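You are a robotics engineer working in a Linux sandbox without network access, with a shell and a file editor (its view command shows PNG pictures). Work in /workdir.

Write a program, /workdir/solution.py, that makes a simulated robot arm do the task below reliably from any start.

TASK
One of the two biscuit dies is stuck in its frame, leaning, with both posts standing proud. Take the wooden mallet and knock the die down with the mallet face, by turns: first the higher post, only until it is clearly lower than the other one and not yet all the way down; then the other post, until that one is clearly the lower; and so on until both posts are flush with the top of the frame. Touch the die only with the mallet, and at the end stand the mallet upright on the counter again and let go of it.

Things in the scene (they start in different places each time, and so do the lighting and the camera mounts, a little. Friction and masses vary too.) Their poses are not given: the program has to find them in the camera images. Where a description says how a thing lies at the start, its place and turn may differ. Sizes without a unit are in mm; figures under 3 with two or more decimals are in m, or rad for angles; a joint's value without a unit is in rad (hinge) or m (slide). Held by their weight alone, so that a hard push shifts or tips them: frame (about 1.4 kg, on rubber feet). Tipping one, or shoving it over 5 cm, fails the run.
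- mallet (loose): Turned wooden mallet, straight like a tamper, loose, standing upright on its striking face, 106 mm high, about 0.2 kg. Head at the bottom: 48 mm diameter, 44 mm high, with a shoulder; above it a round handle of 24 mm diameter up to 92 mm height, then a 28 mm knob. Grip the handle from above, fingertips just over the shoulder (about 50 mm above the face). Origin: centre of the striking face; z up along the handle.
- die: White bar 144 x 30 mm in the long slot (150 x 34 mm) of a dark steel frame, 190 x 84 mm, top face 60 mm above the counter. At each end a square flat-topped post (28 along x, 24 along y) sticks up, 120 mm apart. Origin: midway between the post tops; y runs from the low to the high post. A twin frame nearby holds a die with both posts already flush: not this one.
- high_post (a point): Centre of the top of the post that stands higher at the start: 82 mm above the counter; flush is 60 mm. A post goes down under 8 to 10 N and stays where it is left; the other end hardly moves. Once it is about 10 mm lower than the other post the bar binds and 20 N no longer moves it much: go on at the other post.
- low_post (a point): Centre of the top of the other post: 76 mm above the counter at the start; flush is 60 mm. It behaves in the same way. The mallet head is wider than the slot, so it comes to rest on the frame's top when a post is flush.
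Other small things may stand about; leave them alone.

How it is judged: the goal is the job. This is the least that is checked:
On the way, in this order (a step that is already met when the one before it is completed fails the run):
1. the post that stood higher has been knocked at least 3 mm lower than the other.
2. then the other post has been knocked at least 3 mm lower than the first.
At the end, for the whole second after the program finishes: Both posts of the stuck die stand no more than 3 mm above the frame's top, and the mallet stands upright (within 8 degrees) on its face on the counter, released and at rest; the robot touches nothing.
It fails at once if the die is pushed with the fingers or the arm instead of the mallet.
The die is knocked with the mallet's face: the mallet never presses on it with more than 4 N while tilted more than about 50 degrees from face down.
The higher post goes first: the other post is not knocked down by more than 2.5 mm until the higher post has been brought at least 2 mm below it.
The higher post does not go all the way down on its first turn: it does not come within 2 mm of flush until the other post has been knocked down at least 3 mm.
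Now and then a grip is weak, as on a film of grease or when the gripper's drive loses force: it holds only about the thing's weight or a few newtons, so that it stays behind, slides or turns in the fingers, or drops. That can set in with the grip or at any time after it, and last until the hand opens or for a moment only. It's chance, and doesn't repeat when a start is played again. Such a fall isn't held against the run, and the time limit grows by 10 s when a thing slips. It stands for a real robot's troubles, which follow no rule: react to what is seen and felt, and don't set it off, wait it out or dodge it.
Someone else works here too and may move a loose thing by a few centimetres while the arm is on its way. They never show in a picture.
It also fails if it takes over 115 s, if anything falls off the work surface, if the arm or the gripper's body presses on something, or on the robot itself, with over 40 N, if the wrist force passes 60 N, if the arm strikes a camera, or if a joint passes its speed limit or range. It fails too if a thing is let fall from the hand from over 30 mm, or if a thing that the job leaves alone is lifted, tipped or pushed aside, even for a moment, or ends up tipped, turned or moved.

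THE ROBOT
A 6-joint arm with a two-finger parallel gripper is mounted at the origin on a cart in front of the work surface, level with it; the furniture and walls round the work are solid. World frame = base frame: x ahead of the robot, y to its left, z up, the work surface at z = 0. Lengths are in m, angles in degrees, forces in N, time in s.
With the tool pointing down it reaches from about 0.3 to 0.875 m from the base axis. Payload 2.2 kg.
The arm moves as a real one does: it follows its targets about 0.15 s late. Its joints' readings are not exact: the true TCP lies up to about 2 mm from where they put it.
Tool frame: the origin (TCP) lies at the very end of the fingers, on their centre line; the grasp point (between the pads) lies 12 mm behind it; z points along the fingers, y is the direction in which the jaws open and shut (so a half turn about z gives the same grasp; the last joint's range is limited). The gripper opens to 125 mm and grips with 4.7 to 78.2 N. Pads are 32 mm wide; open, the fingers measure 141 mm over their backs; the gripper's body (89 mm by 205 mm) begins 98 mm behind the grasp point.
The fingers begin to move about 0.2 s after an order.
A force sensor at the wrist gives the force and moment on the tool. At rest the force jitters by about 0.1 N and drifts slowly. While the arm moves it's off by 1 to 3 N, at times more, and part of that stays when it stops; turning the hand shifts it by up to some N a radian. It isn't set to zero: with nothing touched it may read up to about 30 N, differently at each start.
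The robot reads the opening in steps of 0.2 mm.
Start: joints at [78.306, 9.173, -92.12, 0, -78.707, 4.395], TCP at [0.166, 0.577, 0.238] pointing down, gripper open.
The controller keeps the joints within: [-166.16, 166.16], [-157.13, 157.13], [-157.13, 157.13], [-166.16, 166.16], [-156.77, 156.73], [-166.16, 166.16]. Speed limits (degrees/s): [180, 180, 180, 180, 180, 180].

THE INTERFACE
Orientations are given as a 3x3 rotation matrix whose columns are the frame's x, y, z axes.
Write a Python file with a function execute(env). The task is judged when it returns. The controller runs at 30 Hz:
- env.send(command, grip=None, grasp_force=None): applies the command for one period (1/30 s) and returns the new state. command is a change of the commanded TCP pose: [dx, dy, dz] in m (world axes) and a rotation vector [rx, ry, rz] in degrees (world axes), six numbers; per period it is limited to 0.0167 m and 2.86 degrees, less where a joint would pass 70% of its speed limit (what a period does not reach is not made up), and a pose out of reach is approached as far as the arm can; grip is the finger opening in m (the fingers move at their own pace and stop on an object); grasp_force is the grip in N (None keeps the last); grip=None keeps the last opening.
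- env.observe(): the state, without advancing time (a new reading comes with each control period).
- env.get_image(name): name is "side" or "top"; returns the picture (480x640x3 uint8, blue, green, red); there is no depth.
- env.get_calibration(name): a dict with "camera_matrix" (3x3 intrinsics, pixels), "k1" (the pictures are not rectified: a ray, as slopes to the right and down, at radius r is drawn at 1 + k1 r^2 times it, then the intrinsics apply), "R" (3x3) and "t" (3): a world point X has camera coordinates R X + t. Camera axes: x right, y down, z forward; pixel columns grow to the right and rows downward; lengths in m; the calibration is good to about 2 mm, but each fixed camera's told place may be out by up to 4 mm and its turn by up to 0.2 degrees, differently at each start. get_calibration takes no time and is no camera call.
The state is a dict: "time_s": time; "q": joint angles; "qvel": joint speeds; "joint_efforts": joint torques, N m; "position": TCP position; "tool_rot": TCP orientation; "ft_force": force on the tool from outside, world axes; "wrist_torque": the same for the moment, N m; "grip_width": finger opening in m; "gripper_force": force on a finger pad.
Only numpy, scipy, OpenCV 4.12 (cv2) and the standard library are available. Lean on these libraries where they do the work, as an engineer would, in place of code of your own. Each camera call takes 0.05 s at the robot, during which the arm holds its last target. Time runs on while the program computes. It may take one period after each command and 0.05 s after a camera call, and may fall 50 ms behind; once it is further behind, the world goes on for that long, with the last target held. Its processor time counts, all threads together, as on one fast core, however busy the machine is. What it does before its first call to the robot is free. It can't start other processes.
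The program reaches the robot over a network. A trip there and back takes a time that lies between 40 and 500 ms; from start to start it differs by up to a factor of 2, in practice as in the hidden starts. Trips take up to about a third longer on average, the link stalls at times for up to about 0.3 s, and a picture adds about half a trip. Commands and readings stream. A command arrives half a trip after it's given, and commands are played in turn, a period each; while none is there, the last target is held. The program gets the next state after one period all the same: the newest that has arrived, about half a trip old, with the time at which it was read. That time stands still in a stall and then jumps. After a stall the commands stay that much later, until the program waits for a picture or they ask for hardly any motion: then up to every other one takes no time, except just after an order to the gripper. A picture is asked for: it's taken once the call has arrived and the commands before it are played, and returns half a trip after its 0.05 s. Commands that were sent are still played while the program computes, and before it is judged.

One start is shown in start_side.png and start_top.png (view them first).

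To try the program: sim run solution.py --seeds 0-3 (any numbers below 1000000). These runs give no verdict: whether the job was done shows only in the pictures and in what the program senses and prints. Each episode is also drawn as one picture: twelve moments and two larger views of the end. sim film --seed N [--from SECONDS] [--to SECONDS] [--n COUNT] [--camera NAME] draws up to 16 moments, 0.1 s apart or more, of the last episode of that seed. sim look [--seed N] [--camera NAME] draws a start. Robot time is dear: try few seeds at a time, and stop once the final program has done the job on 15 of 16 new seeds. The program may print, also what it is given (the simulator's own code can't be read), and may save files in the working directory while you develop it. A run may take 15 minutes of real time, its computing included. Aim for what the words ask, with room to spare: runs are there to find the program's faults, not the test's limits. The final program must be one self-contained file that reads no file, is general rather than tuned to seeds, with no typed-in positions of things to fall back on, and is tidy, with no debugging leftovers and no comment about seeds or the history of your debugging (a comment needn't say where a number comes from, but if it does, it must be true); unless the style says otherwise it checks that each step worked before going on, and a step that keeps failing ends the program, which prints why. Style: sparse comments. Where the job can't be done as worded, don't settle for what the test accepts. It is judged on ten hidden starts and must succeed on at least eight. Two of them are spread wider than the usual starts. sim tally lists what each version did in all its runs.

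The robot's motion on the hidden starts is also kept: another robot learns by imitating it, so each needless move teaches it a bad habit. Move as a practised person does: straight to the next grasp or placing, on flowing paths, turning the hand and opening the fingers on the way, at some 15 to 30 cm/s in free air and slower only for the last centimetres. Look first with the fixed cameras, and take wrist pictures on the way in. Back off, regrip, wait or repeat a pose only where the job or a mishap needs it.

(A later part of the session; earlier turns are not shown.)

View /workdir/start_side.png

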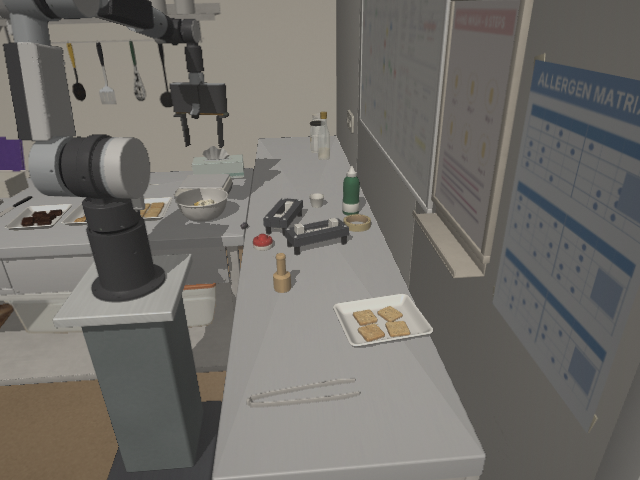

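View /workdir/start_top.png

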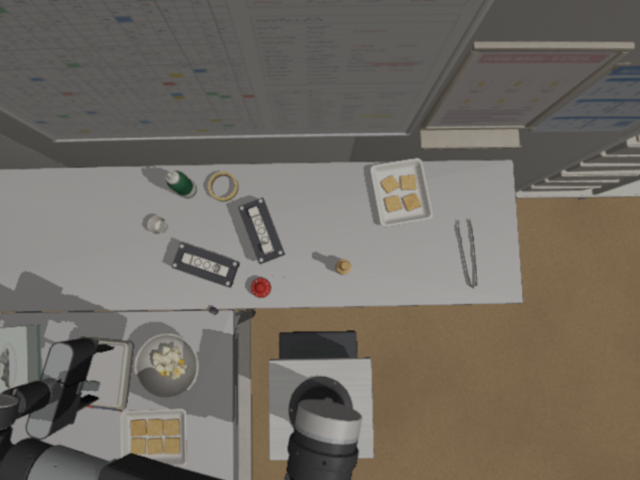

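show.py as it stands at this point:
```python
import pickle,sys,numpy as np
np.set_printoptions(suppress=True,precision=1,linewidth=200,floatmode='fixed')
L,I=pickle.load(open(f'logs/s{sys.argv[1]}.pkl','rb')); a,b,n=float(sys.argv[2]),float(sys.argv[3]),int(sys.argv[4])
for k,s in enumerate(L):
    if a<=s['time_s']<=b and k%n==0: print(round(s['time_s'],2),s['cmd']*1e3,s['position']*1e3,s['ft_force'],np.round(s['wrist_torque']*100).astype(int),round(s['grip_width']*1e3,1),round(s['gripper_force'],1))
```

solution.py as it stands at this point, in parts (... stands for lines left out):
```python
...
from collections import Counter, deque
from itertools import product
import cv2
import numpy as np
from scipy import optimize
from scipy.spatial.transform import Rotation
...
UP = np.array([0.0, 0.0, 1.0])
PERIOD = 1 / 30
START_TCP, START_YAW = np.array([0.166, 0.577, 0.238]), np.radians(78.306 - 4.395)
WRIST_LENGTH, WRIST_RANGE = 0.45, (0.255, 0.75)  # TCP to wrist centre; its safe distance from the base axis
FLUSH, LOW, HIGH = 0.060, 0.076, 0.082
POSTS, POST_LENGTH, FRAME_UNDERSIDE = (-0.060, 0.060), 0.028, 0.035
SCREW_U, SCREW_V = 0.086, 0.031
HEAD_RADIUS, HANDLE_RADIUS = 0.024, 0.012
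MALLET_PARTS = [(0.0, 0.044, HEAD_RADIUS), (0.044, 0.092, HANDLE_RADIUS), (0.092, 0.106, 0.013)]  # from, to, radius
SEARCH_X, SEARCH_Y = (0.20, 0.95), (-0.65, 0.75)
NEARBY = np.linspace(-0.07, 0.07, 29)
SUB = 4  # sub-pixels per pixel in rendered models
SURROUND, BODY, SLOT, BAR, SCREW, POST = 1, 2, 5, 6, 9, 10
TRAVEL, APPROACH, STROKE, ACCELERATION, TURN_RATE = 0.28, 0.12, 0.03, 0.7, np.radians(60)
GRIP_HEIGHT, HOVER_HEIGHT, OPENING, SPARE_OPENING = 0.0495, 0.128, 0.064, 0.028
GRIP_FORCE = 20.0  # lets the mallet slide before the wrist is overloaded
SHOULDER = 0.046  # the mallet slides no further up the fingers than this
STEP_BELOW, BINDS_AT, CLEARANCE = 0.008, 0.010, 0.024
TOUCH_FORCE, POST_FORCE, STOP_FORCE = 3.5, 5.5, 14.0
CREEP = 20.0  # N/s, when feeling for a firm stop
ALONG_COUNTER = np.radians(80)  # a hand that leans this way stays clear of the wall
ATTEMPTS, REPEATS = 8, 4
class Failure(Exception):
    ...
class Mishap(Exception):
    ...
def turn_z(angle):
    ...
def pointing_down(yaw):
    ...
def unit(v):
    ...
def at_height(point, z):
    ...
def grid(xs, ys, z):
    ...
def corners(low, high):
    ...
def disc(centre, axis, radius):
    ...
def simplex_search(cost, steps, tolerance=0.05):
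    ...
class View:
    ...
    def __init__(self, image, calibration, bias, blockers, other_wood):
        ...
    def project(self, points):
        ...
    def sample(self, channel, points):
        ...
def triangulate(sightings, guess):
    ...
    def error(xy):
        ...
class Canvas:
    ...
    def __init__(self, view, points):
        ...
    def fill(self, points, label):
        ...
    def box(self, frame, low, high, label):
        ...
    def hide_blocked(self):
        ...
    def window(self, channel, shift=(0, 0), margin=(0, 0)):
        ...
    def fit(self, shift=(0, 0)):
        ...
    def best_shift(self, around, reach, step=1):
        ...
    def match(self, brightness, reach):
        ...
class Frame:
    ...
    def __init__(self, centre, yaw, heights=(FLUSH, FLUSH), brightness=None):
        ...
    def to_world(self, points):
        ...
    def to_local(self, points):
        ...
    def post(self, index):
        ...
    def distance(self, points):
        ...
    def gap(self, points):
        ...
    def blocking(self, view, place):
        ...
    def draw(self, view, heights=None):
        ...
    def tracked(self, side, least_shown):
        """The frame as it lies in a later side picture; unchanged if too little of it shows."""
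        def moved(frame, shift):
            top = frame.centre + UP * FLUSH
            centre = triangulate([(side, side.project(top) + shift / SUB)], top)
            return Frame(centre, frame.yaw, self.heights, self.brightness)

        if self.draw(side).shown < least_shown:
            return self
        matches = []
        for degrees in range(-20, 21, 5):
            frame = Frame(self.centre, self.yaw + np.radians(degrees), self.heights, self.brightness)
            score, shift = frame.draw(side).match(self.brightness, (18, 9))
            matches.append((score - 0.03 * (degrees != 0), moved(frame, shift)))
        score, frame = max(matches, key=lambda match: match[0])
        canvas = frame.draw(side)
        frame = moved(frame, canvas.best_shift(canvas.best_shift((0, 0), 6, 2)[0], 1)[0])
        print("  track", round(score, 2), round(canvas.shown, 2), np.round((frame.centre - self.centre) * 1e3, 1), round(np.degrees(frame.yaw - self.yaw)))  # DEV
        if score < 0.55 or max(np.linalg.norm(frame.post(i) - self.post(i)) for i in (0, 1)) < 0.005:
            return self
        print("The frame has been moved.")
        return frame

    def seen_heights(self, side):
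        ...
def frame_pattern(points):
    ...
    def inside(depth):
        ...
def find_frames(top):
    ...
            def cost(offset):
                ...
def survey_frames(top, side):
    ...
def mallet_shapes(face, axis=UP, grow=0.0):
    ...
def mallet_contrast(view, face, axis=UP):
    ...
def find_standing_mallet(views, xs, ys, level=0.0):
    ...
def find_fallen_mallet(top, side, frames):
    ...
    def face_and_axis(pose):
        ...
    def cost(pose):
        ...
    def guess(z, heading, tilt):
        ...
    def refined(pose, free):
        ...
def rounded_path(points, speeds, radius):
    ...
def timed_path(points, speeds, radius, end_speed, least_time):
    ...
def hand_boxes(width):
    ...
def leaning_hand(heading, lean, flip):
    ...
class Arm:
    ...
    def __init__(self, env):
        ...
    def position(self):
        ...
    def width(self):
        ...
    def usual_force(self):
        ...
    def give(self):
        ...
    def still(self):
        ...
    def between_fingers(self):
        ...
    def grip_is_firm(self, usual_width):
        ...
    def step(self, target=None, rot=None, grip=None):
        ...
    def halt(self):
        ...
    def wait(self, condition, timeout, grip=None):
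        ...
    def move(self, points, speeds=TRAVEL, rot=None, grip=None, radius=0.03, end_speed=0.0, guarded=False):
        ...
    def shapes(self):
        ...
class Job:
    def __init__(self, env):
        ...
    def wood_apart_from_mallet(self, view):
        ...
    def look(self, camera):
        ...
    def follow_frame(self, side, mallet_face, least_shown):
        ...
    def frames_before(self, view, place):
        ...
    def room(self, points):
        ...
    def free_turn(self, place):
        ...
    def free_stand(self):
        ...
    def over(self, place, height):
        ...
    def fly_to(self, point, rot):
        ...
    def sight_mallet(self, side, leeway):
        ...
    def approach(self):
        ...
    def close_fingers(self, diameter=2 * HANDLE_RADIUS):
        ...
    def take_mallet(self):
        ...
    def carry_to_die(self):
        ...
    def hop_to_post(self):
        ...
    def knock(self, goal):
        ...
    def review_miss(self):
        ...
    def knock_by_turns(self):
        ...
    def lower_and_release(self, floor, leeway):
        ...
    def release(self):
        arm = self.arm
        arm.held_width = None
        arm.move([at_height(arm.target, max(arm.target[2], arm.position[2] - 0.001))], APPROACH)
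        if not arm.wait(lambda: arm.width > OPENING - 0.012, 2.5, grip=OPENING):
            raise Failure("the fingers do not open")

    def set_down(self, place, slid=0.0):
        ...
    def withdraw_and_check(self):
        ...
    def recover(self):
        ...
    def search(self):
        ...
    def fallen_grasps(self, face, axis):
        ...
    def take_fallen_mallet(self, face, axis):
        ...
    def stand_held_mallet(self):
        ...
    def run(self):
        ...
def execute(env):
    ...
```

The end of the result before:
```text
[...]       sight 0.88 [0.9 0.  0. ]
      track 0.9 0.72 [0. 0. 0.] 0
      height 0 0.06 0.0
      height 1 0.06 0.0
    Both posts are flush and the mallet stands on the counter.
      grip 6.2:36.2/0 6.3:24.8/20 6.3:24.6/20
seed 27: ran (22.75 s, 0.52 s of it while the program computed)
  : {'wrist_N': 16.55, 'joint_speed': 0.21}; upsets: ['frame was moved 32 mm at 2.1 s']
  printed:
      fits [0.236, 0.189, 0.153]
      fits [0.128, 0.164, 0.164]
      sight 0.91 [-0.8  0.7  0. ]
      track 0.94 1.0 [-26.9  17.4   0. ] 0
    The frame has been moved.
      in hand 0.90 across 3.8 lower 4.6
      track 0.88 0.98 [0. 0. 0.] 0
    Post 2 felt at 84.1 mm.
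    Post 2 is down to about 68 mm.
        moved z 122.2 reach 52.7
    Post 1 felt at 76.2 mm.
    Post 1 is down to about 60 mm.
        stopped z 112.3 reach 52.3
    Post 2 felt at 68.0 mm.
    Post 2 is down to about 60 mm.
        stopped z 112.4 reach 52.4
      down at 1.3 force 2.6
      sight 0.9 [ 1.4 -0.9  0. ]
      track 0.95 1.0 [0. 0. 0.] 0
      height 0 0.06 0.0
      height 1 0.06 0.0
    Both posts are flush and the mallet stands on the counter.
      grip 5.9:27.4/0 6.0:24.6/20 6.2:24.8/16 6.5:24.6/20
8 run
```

```bash
cd /workdir; python3 show.py 20 22.2 24.4 3; python3 - <<'E'
import pickle,numpy as np
L,I=pickle.load(open('logs/s24.pkl','rb'))
t=np.array([s['time_s'] for s in L]);p=np.array([s['position'] for s in L]); T=np.arange(0,t[-1],.25)
P=np.column_stack([np.interp(T,t,p[:,k]) for k in range(3)]); v=np.linalg.norm(np.diff(P,axis=0),axis=1)/.25
print(' '.join('%.1f:%d'%(a,b*100) if i%4==0 else '%d'%(b*100) for i,(a,b) in enumerate(zip(T,v))))
E
```

View /workdir/pics/film_51_20.png

```text
22.22 [ 487.5 -256.9   46.5] [ 488.3 -257.6   47.3] [13.8 -3.8  3.9] [ -6 -14  31] 24.6 20.0
22.32 [ 487.5 -256.9   46.5] [ 488.3 -257.7   47.1] [13.9 -4.0  4.9] [ -7 -11  33] 24.6 20.6
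22.4 [ 487.5 -256.9   46.5] [ 488.3 -257.8   47.0] [13.6 -3.9  7.0] [-9 -4 31] 24.6 21.4
22.5 [ 487.5 -256.9   46.5] [ 488.3 -257.8   47.0] [13.6 -4.0  6.9] [-12  -4  31] 24.6 21.4
22.62 [ 487.5 -256.9   46.5] [ 488.3 -257.8   47.0] [13.5 -4.1  4.5] [-14  -7  31] 25.0 1.3
22.71 [ 487.5 -256.9   46.5] [ 488.2 -257.4   46.7] [14.4 -3.1  3.7] [  5 -20  32] 41.8 0.9
22.82 [ 487.5 -256.9   47.3] [ 488.0 -257.4   46.6] [14.4 -3.6  4.9] [ -3 -17  32] 61.1 1.5
22.91 [ 487.5 -256.9   53.6] [ 487.9 -257.5   46.6] [14.1 -3.5  5.1] [ -1 -15  32] 63.6 1.6
23.01 [ 487.5 -256.9   66.5] [ 488.0 -257.4   46.6] [13.9 -3.3  5.0] [ -1 -12  32] 64.0 1.6
23.09 [ 487.5 -256.9   85.1] [ 487.7 -257.3   46.7] [15.2 -4.1  2.3] [-13 -27  32] 64.0 0.6
23.22 [ 487.5 -256.9  104.4] [ 484.4 -256.0   50.3] [13.8 -4.3  0.2] [-11 -11  31] 64.0 0.0
23.29 [ 487.5 -256.9  123.5] [ 484.3 -256.0   58.2] [14.2 -4.9 -0.2] [-11 -12  32] 64.0 0.0
23.42 [ 487.5 -256.9  138.1] [ 487.0 -257.1   80.3] [13.2 -4.4  1.6] [-13 -17  31] 64.0 0.0
23.52 [ 487.5 -256.9  146.2] [ 487.7 -257.3   99.7] [13.8 -4.5  1.7] [-11 -17  31] 64.0 0.0
0.0:0 0 0 0 1.0:0 11 25 27 2.0:27 27 27 26 3.0:27 27 27 25 4.0:10 7 0 7 5.0:11 10 1 0 6.0:0 8 22 15 7.0:20 27 27 27 8.0:27 27 20 9 9.0:4 1 9 7 10.0:2 2 2 1 11.0:1 10 14 22 12.0:10 4 2 2 13.0:1 0 0 0 14.0:1 11 15 21 15.0:8 3 2 1 16.0:0 1 13 21 17.0:27 27 27 27 18.0:27 20 14 12 19.0:8 3 1 0 20.0:0 0 0 0 21.0:1 3
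```

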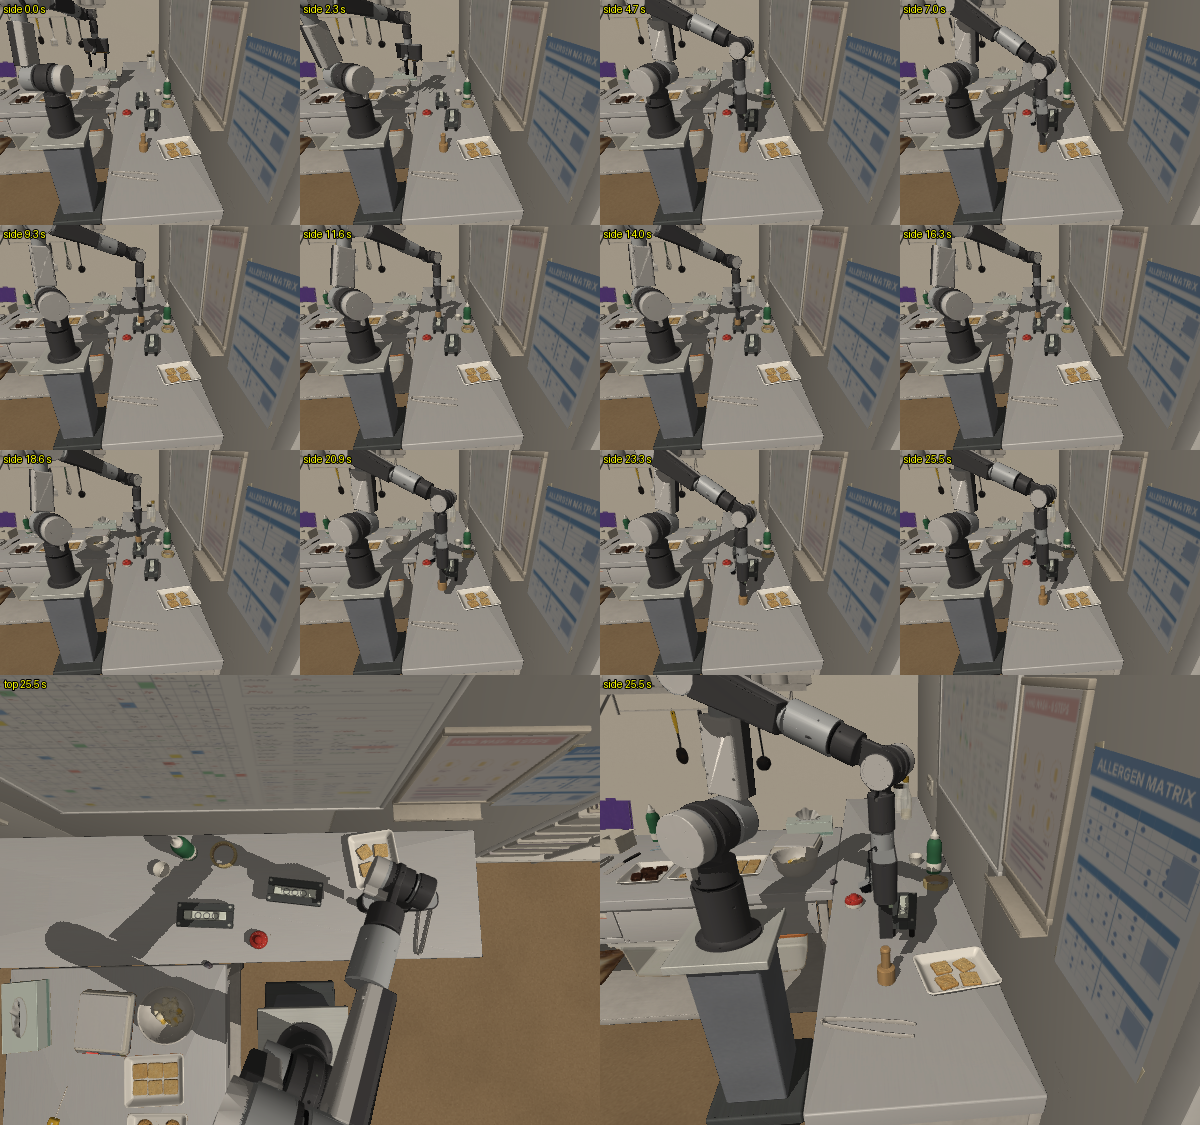

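```bash
cd /workdir; cp solution.py solution_dev.py; python3 - <<'E'
s=open('solution.py').read()
def rep(a,b):
    global s
    assert s.count(a)==1,(s.count(a),a); s=s.replace(a,b)
s=''.join(l for l in s.splitlines(True) if '# DEV' not in l)
rep("for i in (0, 1)) < 0.005:","for i in (0, 1)) < 0.009:")
rep('''        arm.move([at_height(arm.target, max(arm.target[2], arm.position[2] - 0.001))], APPROACH)
''','''        off_shoulder = 0.0 if self.righting else self.place[2] + GRIP_HEIGHT  # else the fingers drag it as they open
        arm.move([at_height(arm.target, max(arm.target[2], arm.position[2] - 0.001, off_shoulder))], STROKE)
''')
open('solution.py','w').write(s)
E
awk 'length>120{print FILENAME": "FNR}' solution.py; cat solution.py
```

```text
solution.py: 379
solution.py: 621
"""Knock the stuck biscuit die down with the mallet, one post after the other."""
from collections import Counter, deque
from itertools import product

import cv2
import numpy as np
from scipy import optimize
from scipy.spatial.transform import Rotation

cv2.setNumThreads(1)

UP = np.array([0.0, 0.0, 1.0])
PERIOD = 1 / 30
START_TCP, START_YAW = np.array([0.166, 0.577, 0.238]), np.radians(78.306 - 4.395)
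WRIST_LENGTH, WRIST_RANGE = 0.45, (0.255, 0.75)  # TCP to wrist centre; its safe distance from the base axis

FLUSH, LOW, HIGH = 0.060, 0.076, 0.082
POSTS, POST_LENGTH, FRAME_UNDERSIDE = (-0.060, 0.060), 0.028, 0.035
SCREW_U, SCREW_V = 0.086, 0.031
HEAD_RADIUS, HANDLE_RADIUS = 0.024, 0.012
MALLET_PARTS = [(0.0, 0.044, HEAD_RADIUS), (0.044, 0.092, HANDLE_RADIUS), (0.092, 0.106, 0.013)]  # from, to, radius

SEARCH_X, SEARCH_Y = (0.20, 0.95), (-0.65, 0.75)
NEARBY = np.linspace(-0.07, 0.07, 29)
SUB = 4  # sub-pixels per pixel in rendered models
SURROUND, BODY, SLOT, BAR, SCREW, POST = 1, 2, 5, 6, 9, 10

TRAVEL, APPROACH, STROKE, ACCELERATION, TURN_RATE = 0.28, 0.12, 0.03, 0.7, np.radians(60)
GRIP_HEIGHT, HOVER_HEIGHT, OPENING, SPARE_OPENING = 0.0495, 0.128, 0.064, 0.028
GRIP_FORCE = 20.0  # lets the mallet slide before the wrist is overloaded
SHOULDER = 0.046  # the mallet slides no further up the fingers than this
STEP_BELOW, BINDS_AT, CLEARANCE = 0.008, 0.010, 0.024
TOUCH_FORCE, POST_FORCE, STOP_FORCE = 3.5, 5.5, 14.0
CREEP = 20.0  # N/s, when feeling for a firm stop
ALONG_COUNTER = np.radians(80)  # a hand that leans this way stays clear of the wall
ATTEMPTS, REPEATS = 8, 4


class Failure(Exception):
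    """The job cannot go on."""


class Mishap(Exception):
    """A step went wrong, but can be made good."""


def turn_z(angle):
    c, s = np.cos(angle), np.sin(angle)
    return np.array([[c, -s, 0], [s, c, 0], [0, 0, 1]])


def pointing_down(yaw):
    return turn_z(yaw) @ np.diag([1.0, -1.0, -1.0])


def unit(v):
    return v / np.linalg.norm(v)


def at_height(point, z):
    return np.array([point[0], point[1], z])


def grid(xs, ys, z):
    x, y = np.meshgrid(xs, ys, indexing="ij")
    return np.dstack([x, y, np.full_like(x, z)])


def corners(low, high):
    return np.array([[x, y, z] for x in (low[0], high[0]) for y in (low[1], high[1]) for z in (low[2], high[2])])


def disc(centre, axis, radius):
    a = unit(np.cross(axis, [0.6, 0.8, 0.3]))
    angles = np.linspace(0, 2 * np.pi, 16, endpoint=False)[:, None]
    return centre + radius * (np.cos(angles) * a + np.sin(angles) * np.cross(axis, a))


def simplex_search(cost, steps, tolerance=0.05):
    """Minimises cost(offset) round zero; steps are the scales of the offset's parts."""
    n, steps = len(steps), np.asarray(steps)
    options = dict(initial_simplex=np.vstack([np.zeros(n), np.eye(n)]), xatol=tolerance, fatol=1.0)
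    best = optimize.minimize(lambda p: cost(p * steps), np.zeros(n), method="Nelder-Mead", options=options)
    return best.x * steps, best.fun


# Seeing

class View:
    """A picture with its calibration.

    Blockers are convex shapes that hide what is behind them; other_wood marks the pixels that have
    the mallet's colour without it.
    """

    def __init__(self, image, calibration, bias, blockers, other_wood):
        self.K, self.k1 = np.asarray(calibration["camera_matrix"]), calibration["k1"]
        self.R, self.t = np.asarray(calibration["R"]), np.asarray(calibration["t"])
        self.eye = -self.R.T @ self.t
        self.bias, self.blockers, self.other_wood = bias, blockers, other_wood
        colour = image.astype(np.float32) + 4
        self.light = cv2.log(cv2.max(cv2.max(colour[..., 0], colour[..., 1]), colour[..., 2]) + 6)
        counter = self.sample(colour, grid(np.linspace(0.4, 0.7, 20), np.linspace(-0.4, 0.5, 40), 0.0))
        blue, green, red = cv2.split(colour / np.median(counter, axis=(0, 1)))
        warmth, hue = (red - blue) / red, (green - blue) / np.maximum(red - blue, 0.01)
        self.wood = np.clip((warmth - 0.08) / 0.08, 0, 1) * np.clip((0.45 - abs(hue - 0.5)) / 0.15, 0, 1)

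    def project(self, points):
        p = np.asarray(points) @ self.R.T + self.t
        s = p[..., :2] / p[..., 2:]
        s = s * (1 + self.k1 * (s * s).sum(-1, keepdims=True))
        return s * self.K.diagonal()[:2] + self.K[:2, 2] + self.bias

    def sample(self, channel, points):
        pixels = self.project(points).astype(np.float32)
        return cv2.remap(channel, pixels, None, cv2.INTER_LINEAR, borderMode=cv2.BORDER_REPLICATE)


def triangulate(sightings, guess):
    """The point at the guess's height that best fits the (view, pixel) pairs."""
    def error(xy):
        return np.concatenate([view.project([*xy, guess[2]]) - pixel for view, pixel in sightings])
    return np.append(optimize.least_squares(error, guess[:2]).x, guess[2])


class Canvas:
    """A label picture of the part of a view round some points, finer than its pixels."""

    def __init__(self, view, points):
        pixels = view.project(points)
        self.view, self.shown = view, 1.0
        self.origin = np.floor(pixels.min(0)).astype(int) - 1
        self.size = np.ceil(pixels.max(0)).astype(int) + 2 - self.origin
        self.labels = np.zeros(self.size[::-1] * SUB, np.uint8)

    def fill(self, points, label):
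        pixels = (self.view.project(points) - self.origin) * SUB
        cv2.fillConvexPoly(self.labels, cv2.convexHull(np.int32(np.round(pixels * 16))), label, cv2.LINE_8, 4)

    def box(self, frame, low, high, label):
        """Paints the faces towards the camera with label, label + 1 and (on top) label + 2."""
        points, eye = corners(low, high), frame.to_local(self.view.eye)
        for axis in range(3):
            if not low[axis] <= eye[axis] <= high[axis]:
                side = low[axis] if eye[axis] < low[axis] else high[axis]
                self.fill(frame.to_world(points[points[:, axis] == side]), label + axis)

    def hide_blocked(self):
        drawn = np.count_nonzero(self.labels)
        for shape in self.view.blockers:
            self.fill(shape, 0)
        self.shown = np.count_nonzero(self.labels) / drawn

    def window(self, channel, shift=(0, 0), margin=(0, 0)):
        size = self.size + 2 * np.asarray(margin)
        return cv2.getRectSubPix(channel, tuple(map(int, size)), tuple(self.origin + shift + (self.size - 1) / 2))

    def fit(self, shift=(0, 0)):
        """Misfit and brightness per label with the model moved by shift, in sub-pixels."""
        whole = -(-np.asarray(shift) // SUB)
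        u, v = whole * SUB - shift
        labels = self.labels[v::SUB, u::SUB]
        labels, values = labels[labels > 0], self.window(self.view.light, whole)[labels > 0]
        weights = np.ones_like(values)
        for _ in range(3):
            means = np.bincount(labels, weights * values, POST + 3) / (np.bincount(labels, weights, POST + 3) + 1e-6)
            weights = 1 / (1 + ((values - means[labels]) / 0.15) ** 2)
        return 1 - weights.sum() / max(len(weights), 1), means

    def best_shift(self, around, reach, step=1):
        offsets = range(-reach, reach + 1, step)
        shifts = [np.add(around, (u, v)) for u in offsets for v in offsets]
        misfits = [self.fit(shift)[0] for shift in shifts]
        return shifts[int(np.argmin(misfits))], min(misfits)

    def match(self, brightness, reach):
        """Best correlation of the shaded model within reach (columns, rows), and its shift in sub-pixels."""
        labels = self.labels[::SUB, ::SUB]
        scores = cv2.matchTemplate(self.window(self.view.light, margin=reach), np.float32(brightness[labels]),
                                   cv2.TM_CCOEFF_NORMED, mask=np.uint8(labels > 0))
        _, score, _, place = cv2.minMaxLoc(np.nan_to_num(scores, nan=0, posinf=0, neginf=0))
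        return score, (np.array(place) - reach) * SUB


class Frame:
    """A steel frame with its die; local x runs along the slot."""

    def __init__(self, centre, yaw, heights=(FLUSH, FLUSH), brightness=None):
        self.centre, self.yaw = at_height(centre, 0.0), yaw
        self.heights, self.brightness = list(heights), brightness

    def to_world(self, points):
        return np.asarray(points) @ turn_z(self.yaw).T + self.centre

    def to_local(self, points):
        return (np.asarray(points) - self.centre) @ turn_z(self.yaw)

    def post(self, index):
        return self.to_world([POSTS[index], 0, 0])

    def distance(self, points):
        return np.linalg.norm(np.maximum(abs(self.to_local(points))[..., :2] - [0.095, 0.042], 0), axis=-1)

    def gap(self, points):
        """Distance in space to the frame or its die."""
        local = abs(self.to_local(points))
        return np.min([np.linalg.norm(np.maximum(local - size, 0), axis=-1)
                       for size in ([0.095, 0.042, FLUSH], [0.074, 0.016, max(self.heights)])], axis=0)

    def blocking(self, view, place):
        """Its shape in a list if it stands between the camera and the place, else an empty list."""
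        between = self.distance(np.linspace(place, view.eye, 200)).min() < 0.1 and self.distance(place) > 0.01
        nearer = np.linalg.norm(self.centre - view.eye) < np.linalg.norm(place - view.eye)
        return [self.to_world(corners((-0.095, -0.042, 0.0), (0.095, 0.042, FLUSH)))] if between and nearer else []

    def draw(self, view, heights=None):
        heights = heights or self.heights
        outline = [self.to_world(corners((-0.103, -0.05, 0.045), (0.103, 0.05, 0.066)))]
        outline += [self.to_world(corners((u - 0.016, -0.018, FLUSH), (u + 0.016, 0.018, 0.088))) for u in POSTS]
        canvas = Canvas(view, np.vstack(outline))
        for shape in outline:
            canvas.fill(shape, SURROUND)
        canvas.box(self, (-0.095, -0.042, FRAME_UNDERSIDE), (0.095, 0.042, FLUSH), BODY)
        screw = disc(UP * (FLUSH + 0.001), UP, 0.0045)
        for place in corners((-SCREW_U, -SCREW_V, 0), (SCREW_U, SCREW_V, 0))[::2]:
            canvas.fill(self.to_world(screw + place), SCREW)
        canvas.fill(self.to_world(corners((-0.075, -0.017, FLUSH), (0.075, 0.017, FLUSH))), SLOT)
        empty = canvas.labels.copy()
        bar = [[1.2 * u, v, height - POST_LENGTH] for u, height in zip(POSTS, heights) for v in (-0.015, 0.015)]
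        canvas.fill(self.to_world(bar), BAR)
        far_first = sorted(zip(POSTS, heights), key=lambda post: post[0] * self.to_local(view.eye)[0])
        for u, height in far_first:
            canvas.box(self, (u - 0.012, -0.014, height - POST_LENGTH), (u + 0.012, 0.014, height), POST)
        canvas.labels = np.where(empty == SLOT, canvas.labels, empty)
        for u, height in far_first:
            if height > FLUSH:
                canvas.box(self, (u - 0.012, -0.014, FLUSH), (u + 0.012, 0.014, height), POST)
        canvas.hide_blocked()
        return canvas

    def tracked(self, side, least_shown):
        """The frame as it lies in a later side picture; unchanged if too little of it shows."""
        def moved(frame, shift):
            top = frame.centre + UP * FLUSH
            centre = triangulate([(side, side.project(top) + shift / SUB)], top)
            return Frame(centre, frame.yaw, self.heights, self.brightness)

        if self.draw(side).shown < least_shown:
            return self
        matches = []
        for degrees in range(-20, 21, 5):
            frame = Frame(self.centre, self.yaw + np.radians(degrees), self.heights, self.brightness)
            score, shift = frame.draw(side).match(self.brightness, (18, 9))
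            matches.append((score - 0.03 * (degrees != 0), moved(frame, shift)))
        score, frame = max(matches, key=lambda match: match[0])
        canvas = frame.draw(side)
        frame = moved(frame, canvas.best_shift(canvas.best_shift((0, 0), 6, 2)[0], 1)[0])
        if score < 0.55 or max(np.linalg.norm(frame.post(i) - self.post(i)) for i in (0, 1)) < 0.009:
            return self
        print("The frame has been moved.")
        return frame

    def seen_heights(self, side):
        """The posts' heights; the known ones stand unless the picture clearly says otherwise."""
        shift, known = self.draw(side).best_shift((0, 0), 5)
        heights, options = list(self.heights), np.arange(FLUSH, HIGH + 0.001, 0.002)
        for i in (0, 1):
            misfits = [self.draw(side, self.heights[:i] + [h] + self.heights[i + 1:]).fit(shift)[0] for h in options]
            if min(misfits) < known - 0.008:
                heights[i] = float(options[np.argmin(misfits)])
        return heights


def frame_pattern(points):
    """Brightness of a frame seen from above, at points in its own coordinates."""
    u, v = abs(points[..., 0]), abs(points[..., 1])

    def inside(depth):
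        return np.clip(depth / 0.005 + 0.5, 0, 1)
    bar = inside(0.072 - u) * inside(0.0145 - v)
    screws = inside(0.005 - np.hypot(u - SCREW_U, v - SCREW_V))
    return np.float32(1 - inside(0.096 - u) * inside(0.043 - v) + bar + screws)


def find_frames(top):
    cell, half = 0.005, 21
    xs, ys = np.arange(*SEARCH_X, cell), np.arange(*SEARCH_Y, cell)
    plan = top.sample(top.light, grid(xs, ys, FLUSH))
    patch = grid(*[np.arange(-half, half + 1) * cell] * 2, 0.0)
    yaws = np.radians(np.arange(0, 180, 6))
    scores = []
    for yaw in yaws:
        local = patch @ turn_z(yaw)
        near = (abs(local[..., 0]) < 0.103) & (abs(local[..., 1]) < 0.052)
        pattern = frame_pattern(local)
        scores.append(cv2.matchTemplate(plan, (pattern - pattern[near].mean()) * near, cv2.TM_CCORR))
    scores = np.array(scores)

    face = grid(np.linspace(-0.094, 0.094, 95), np.linspace(-0.040, 0.040, 41), FLUSH)
    rim = (abs(face[..., 0]) > 0.079) | (abs(face[..., 1]) > 0.021)
    pattern = frame_pattern(face)
    frames = []
    for _ in range(10):
        k, i, j = np.unravel_index(scores.argmax(), scores.shape)
        scores[:, max(i - 10, 0):i + 11, max(j - 10, 0):j + 11] = -np.inf
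        pose = np.array([xs[i + half], ys[j + half], yaws[k]])
        for used in (np.ones_like(rim), rim):
            def cost(offset):
                x, y, yaw = pose + offset
                seen = top.sample(top.light, Frame((x, y), yaw).to_world(face))
                return -np.corrcoef(seen[used], pattern[used])[0, 1]
            offset, value = simplex_search(cost, [0.002, 0.002, 0.02])
            pose = pose + offset
        frame = Frame(pose[:2], pose[2])
        if -value > 0.45 and all(other.distance(frame.centre) > 0.02 for other in frames):
            frames.append(frame)
        if len(frames) == 2:
            break
    return frames


def survey_frames(top, side):
    """Both frames, the stuck die's first. Also corrects the views so that they agree."""
    frames = find_frames(top)
    if len(frames) < 2:
        raise Failure("the two frames are not both to be seen")
    gains, residuals = [], []
    blockers = side.blockers
    for frame, other in zip(frames, frames[::-1]):
        side.blockers = blockers + other.blocking(side, frame.centre)
< truncated lines 333-707 >
...000:.0f} mm.")
            self.reach += lower - 0.005  # errs towards an early touch
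        self.follow_frame(side, face + [across, 0, -lower], 0.15)

    def hop_to_post(self):
        arm, post = self.arm, self.frame.post(self.turn)
        way, speeds = [self.over(post, self.frame.heights[self.turn] + 0.006)], [2 * STROKE]
        if np.linalg.norm((arm.target - post)[:2]) > 0.004:
            over = max(max(self.frame.heights) + CLEARANCE, arm.target[2] - self.reach)
            way, speeds = [self.over(arm.target, over), self.over(post, over)] + way, [APPROACH, TRAVEL] + speeds
        arm.move(way, speeds, radius=0.018, end_speed=STROKE)

    def knock(self, goal):
        """One stroke on the post whose turn it is, to the goal height or to a firm stop.

        Returns "moved", "stopped" or "missed". The first stroke is given up if it meets nothing above
        the lower post's height. Only travel under load counts, as the mallet may slide in the fingers.
        """
        arm, heights = self.arm, self.frame.heights
        top, give, zero = heights[self.turn], arm.give(), arm.usual_force()[2]
        wary = top == HIGH and self.doubts < 2
        touch, travel, last_face, last_force = None, 0.0, arm.position[2] - self.reach, 0.0
        deadline = arm.state["time_s"] + 6.0
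        while arm.state["time_s"] < deadline:
            face, force = arm.position[2] - self.reach, arm.state["ft_force"][2] - zero
            if arm.fresh:
                surface = np.clip(top - travel, face, max(face, last_face))  # readings can be far apart
                felt = force > POST_FORCE or force > TOUCH_FORCE and last_force > 2.0
                if touch is None and felt and abs(arm.position - arm.target)[:2].max() < 0.006:
                    touch = surface
                    print(f"Post {self.turn + 1} felt at {touch * 1000:.1f} mm.")
                if wary and (face if touch is None else touch) < top - 0.004:
                    return "missed"
                if touch is not None and force > POST_FORCE:
                    travel += (last_face if last_force > POST_FORCE else surface) - face
                    heights[self.turn] = max(top - travel, goal)
                    self.place = at_height(arm.position, heights[self.turn])
                last_face, last_force = face, force
            if touch is not None and (force > 2 * STOP_FORCE or force > STOP_FORCE and arm.still()):
                if top - goal > 0.005 and travel < 0.002:
                    heights[self.turn] = top
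                    return "missed"
                heights[self.turn] = max(FLUSH, heights[1 - self.turn] - BINDS_AT)
                self.reach = max(arm.position[2] - heights[self.turn], SHOULDER)
                return "stopped"
            if touch is not None and goal > FLUSH and travel > top - goal - 0.002:
                heights[self.turn] = goal
                self.reach = max(self.reach + face + travel - top, SHOULDER)
                return "moved"

            floor = goal - give * (8.0 if goal > FLUSH else STOP_FORCE + 3)
            if touch is not None:
                floor += max(face + travel - top, SHOULDER - self.reach)
            elif wary:
                floor = top - 0.007
            gap = arm.target[2] - self.reach - floor
            down = min(STROKE * PERIOD, gap) if gap > 0.0001 else 0.0
            if not down and force < STOP_FORCE and arm.fresh and arm.still() and gap > -0.012:
                down = CREEP * give * PERIOD
            arm.step(arm.target - UP * down)
        raise Mishap("the stroke met nothing firm")

    def review_miss(self):
        """The post was not where it was expected: the frame has been moved, or its heights were misjudged."""
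        print("The post was not felt where it was expected.")
        before = self.frame
        self.carry_to_die()
        if self.frame is not before:
            return
        heights = self.frame.heights
        if heights[self.turn] == HIGH:
            heights.reverse()
            self.doubts += 1
        else:
            heights[self.turn] = max(FLUSH, heights[1 - self.turn] - BINDS_AT)
        self.turn = 1 - self.turn

    def knock_by_turns(self):
        """Both posts are flush when the mallet is stopped at the same height over each."""
        last_stop = np.inf
        for _ in range(10):
            goal = self.frame.heights[1 - self.turn] - STEP_BELOW
            self.hop_to_post()
            outcome = self.knock(goal if goal > FLUSH + 0.002 else FLUSH)
            if outcome == "missed":
                self.review_miss()
                last_stop = np.inf
                continue
            self.place = at_height(self.arm.position, self.frame.heights[self.turn])
            print(f"Post {self.turn + 1} is down to about {self.place[2] * 1000:.0f} mm.")
            if outcome == "stopped" and abs(self.arm.position[2] - last_stop) < 0.0015:
                self.flush = True
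                return
            last_stop = self.arm.position[2] if outcome == "stopped" else np.inf
            self.turn = 1 - self.turn
        raise Failure("the die does not go flush")

    def lower_and_release(self, floor, leeway):
        """Lowers the TCP until the mallet is felt to stand, from the height floor on slowly, and lets go.

        Without leeway to go below the floor, arriving there is enough: a weak grip gives little to feel.
        """
        arm = self.arm
        zero, deadline = arm.usual_force()[2], arm.state["time_s"] + 8.0
        while True:
            force = arm.state["ft_force"][2] - zero
            if force > 8.0 or force > 2.5 and arm.still() or not leeway and arm.position[2] < floor + 0.0015:
                break
            if arm.state["time_s"] > deadline or arm.target[2] < floor - leeway - 0.001:
                raise Mishap("the mallet finds nothing to stand on")
            down = min(STROKE * PERIOD, arm.target[2] - floor)
            if down < 0.0001:
                arrived = leeway and arm.fresh and arm.position[2] < arm.target[2] + 0.002
                down = CREEP * arm.give() * PERIOD if arrived else 0.0
            arm.step(arm.target - UP * down)
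        self.release()

    def release(self):
        arm = self.arm
        arm.held_width = None
        off_shoulder = 0.0 if self.righting else self.place[2] + GRIP_HEIGHT  # else the fingers drag it as they open
        arm.move([at_height(arm.target, max(arm.target[2], arm.position[2] - 0.001, off_shoulder))], STROKE)
        if not arm.wait(lambda: arm.width > OPENING - 0.012, 2.5, grip=OPENING):
            raise Failure("the fingers do not open")

    def set_down(self, place, slid=0.0):
        """Stands the mallet at a place; it may hang lower than known by up to slid."""
        arm, rot = self.arm, self.free_turn(place)
        floor = place[2] + (min(self.reach, GRIP_HEIGHT) if slid else self.reach - 0.001)
        near = self.over(place, place[2] + 0.012 + slid)
        if np.linalg.norm((arm.target - place)[:2]) > 0.015:
            over = max(max(self.frame.heights) + CLEARANCE + 0.012 + slid, arm.target[2] - self.reach)
            arm.move([self.over(arm.target, over), self.over(place, over), near],
                     [TRAVEL, TRAVEL, APPROACH], rot, radius=0.035, end_speed=STROKE)
        elif arm.target[2] > near[2]:
            arm.move([at_height(arm.target, near[2])], APPROACH, end_speed=STROKE)
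        self.place = at_height(arm.target, place[2])
        if arm.position[2] < floor + 0.002 and arm.still():
            self.release()
        else:
            self.lower_and_release(floor, 0.0 if slid else 0.015)

    def withdraw_and_check(self):
        arm = self.arm
        arm.move([at_height(arm.target, max(arm.target[2], HOVER_HEIGHT + 0.02))], 0.2)
        side = self.look("side")
        if not self.sight_mallet(side, 0.03):
            raise Mishap("the mallet is not standing")
        self.follow_frame(side, self.place, 0.55)
        heights = self.frame.seen_heights(side)
        if max(heights) > FLUSH + 0.003:
            self.frame.heights, self.turn, self.flush = heights, int(np.argmax(heights)), False
            raise Mishap("a post still stands proud")

    def recover(self):
        """Ends with the mallet firmly held, or standing at its place with the hand open."""
        arm, usual_width = self.arm, self.arm.held_width
        arm.held_width = None
        arm.halt()
        if arm.between_fingers() and self.righting:
            self.stand_held_mallet()
            return
        if arm.between_fingers():
            if usual_width and arm.grip_is_firm(usual_width):
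                arm.held_width, arm.slack_readings = usual_width, 0
                return
            weak = not arm.grip_is_firm(arm.width)
            supports = [self.free_stand()] + [self.place] * int(weak or self.place[2] == 0)
            if weak:  # too weak to go far, and too weak to push a post down
                supports.append(self.frame.post(self.turn) + UP * self.frame.heights[self.turn])
            self.set_down(min(supports, key=lambda place: np.linalg.norm((place - arm.target)[:2])), slid=0.045)
            if arm.position[2] < self.place[2] + GRIP_HEIGHT + 0.01:
                return
        arm.move([at_height(arm.target, max(arm.target[2], self.place[2] + HOVER_HEIGHT))], APPROACH)
        arm.step(grip=OPENING)
        if not self.righting and self.sight_mallet(self.look("side"), 0.012 if self.place[2] else 0.06):
            arm.wait(lambda: arm.width > OPENING - 0.004, 1.5)
        else:
            self.search()

    def search(self):
        """Draws the arm out of both cameras' way, finds the mallet and gets it standing."""
        arm, self.righting = self.arm, None
        arm.move([at_height(arm.target, max(arm.target[2], 0.19))])
        self.fly_to(START_TCP, pointing_down(np.radians(40)))
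        top, side = self.look("top"), self.look("side")
        self.frame = self.frame.tracked(side, 0.55)
        face, axis = find_fallen_mallet(top, side, (self.frame, self.twin))
        if axis[2] < np.cos(np.radians(15)):
            print("The mallet has fallen over.")
            self.take_fallen_mallet(face, axis)
            self.stand_held_mallet()
            return
        self.place = face if face[2] > 0.02 else at_height(face, 0.0)
        self.stowed = self.flush and self.place[2] == 0
        if not self.stowed:
            self.fly_to(self.place + UP * HOVER_HEIGHT, self.free_turn(self.place))

    def fallen_grasps(self, face, axis):
        """Grasps on the handle or head with the hand leaning towards the knob, each with its clearance."""
        heading, tilt = np.arctan2(axis[1], axis[0]), np.arccos(axis[2])
        holds = (0.072, 2 * HANDLE_RADIUS), (0.032, 2 * HEAD_RADIUS)
        for (along, diameter), lean, flip in product(holds, np.radians([30, 15]), (0.0, np.pi)):
            lean = min(tilt, lean + max(tilt - np.pi / 2, 0))
            rot, yaw = leaning_hand(heading, lean, flip), (heading + flip + np.pi) % (2 * np.pi) - np.pi
            point = face + along * axis + 0.009 * rot[:, 2]
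            wrist = point - WRIST_LENGTH * rot[:, 2]
            if not WRIST_RANGE[0] < np.linalg.norm(wrist[:2]) < WRIST_RANGE[1]:
                continue
            if abs(yaw - np.arctan2(wrist[1], wrist[0])) > np.radians(140):
                continue
            upright = leaning_hand(ALONG_COUNTER, lean - tilt, flip)
            offset = upright @ rot.T @ (point - face)
            hand = np.vstack([np.mgrid[tuple(slice(a, b, 9j) for a, b in zip(*box))].reshape(3, -1).T
                              for box in hand_boxes(diameter + SPARE_OPENING)])
            gaps = [frame.gap(hand @ rot.T + point).min() for frame in (self.frame, self.twin)]
            clearance = min(*gaps, (hand @ upright.T + offset)[:, 2].min(), 0.01)
            yield clearance, point, rot, yaw, diameter, (upright, offset, yaw, ALONG_COUNTER - flip)

    def take_fallen_mallet(self, face, axis):
        arm = self.arm
        grasps = [grasp for grasp in self.fallen_grasps(face, axis) if grasp[0] > 0.003]
        if not grasps:
            raise Failure("the mallet lies where the fingers cannot get at it")
        _, point, rot, yaw, diameter, self.righting = max(grasps, key=lambda grasp: grasp[0])
        before = point - 0.06 * rot[:, 2]
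        self.fly_to(at_height(before, 0.22), pointing_down(yaw))
        arm.move([before + UP * 0.04], rot=rot, grip=diameter + SPARE_OPENING, end_speed=APPROACH / 2)
        arm.move([before, point], [APPROACH / 2, STROKE], guarded=True)
        arm.halt()
        self.close_fingers(diameter)

    def stand_held_mallet(self):
        """Turns a mallet taken lying down upright, stands it on the counter and comes round over it."""
        arm, (upright, offset, first_yaw, yaw) = self.arm, self.righting
        self.place = self.free_stand()
        arm.move([at_height(arm.target, max(arm.target[2], 0.09))], APPROACH, end_speed=APPROACH / 2)
        arm.move([at_height(arm.target, 0.19)], rot=pointing_down((2 * first_yaw + yaw) / 3))
        arm.move([at_height(self.place + offset, 0.2)], rot=pointing_down(yaw))
        arm.move([self.place + offset + UP * 0.1], rot=upright, end_speed=APPROACH / 2)
        arm.move([self.place + offset + UP * 0.015], APPROACH, end_speed=STROKE)
        self.lower_and_release(offset[2] + 0.002, 0.015)
        back = arm.target - 0.06 * upright[:, 2]
        arm.move([back, at_height(back, 0.16)], APPROACH)
        arm.move([at_height(self.place, 0.16)], rot=pointing_down(yaw))
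        arm.move([self.place + UP * HOVER_HEIGHT], rot=self.free_turn(self.place))
        self.righting = None
        if not self.sight_mallet(self.look("side"), 0.04):
            raise Mishap("the mallet is not standing")

    def run(self):
        prepare, mishaps = self.approach, Counter()
        while True:
            try:
                prepare()
                if not self.arm.held_width and (not self.flush or self.place[2] > 0):
                    self.take_mallet()
                if not self.flush:
                    self.carry_to_die()
                    self.knock_by_turns()
                if self.arm.held_width:
                    self.set_down(self.free_stand())
                if not self.stowed:
                    self.withdraw_and_check()
                print("Both posts are flush and the mallet stands on the counter.")
                return
            except Mishap as reason:
                print(f"Mishap: {reason}.")
                mishaps[str(reason)] += 1
                if mishaps[str(reason)] >= REPEATS or sum(mishaps.values()) >= ATTEMPTS:
                    raise Failure(f"too many mishaps, the last being that {reason}") from None
                prepare = self.recover


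def execute(env):
    try:
        Job(env).run()
    except Failure as reason:
        print(f"Stopped: {reason}.")
```

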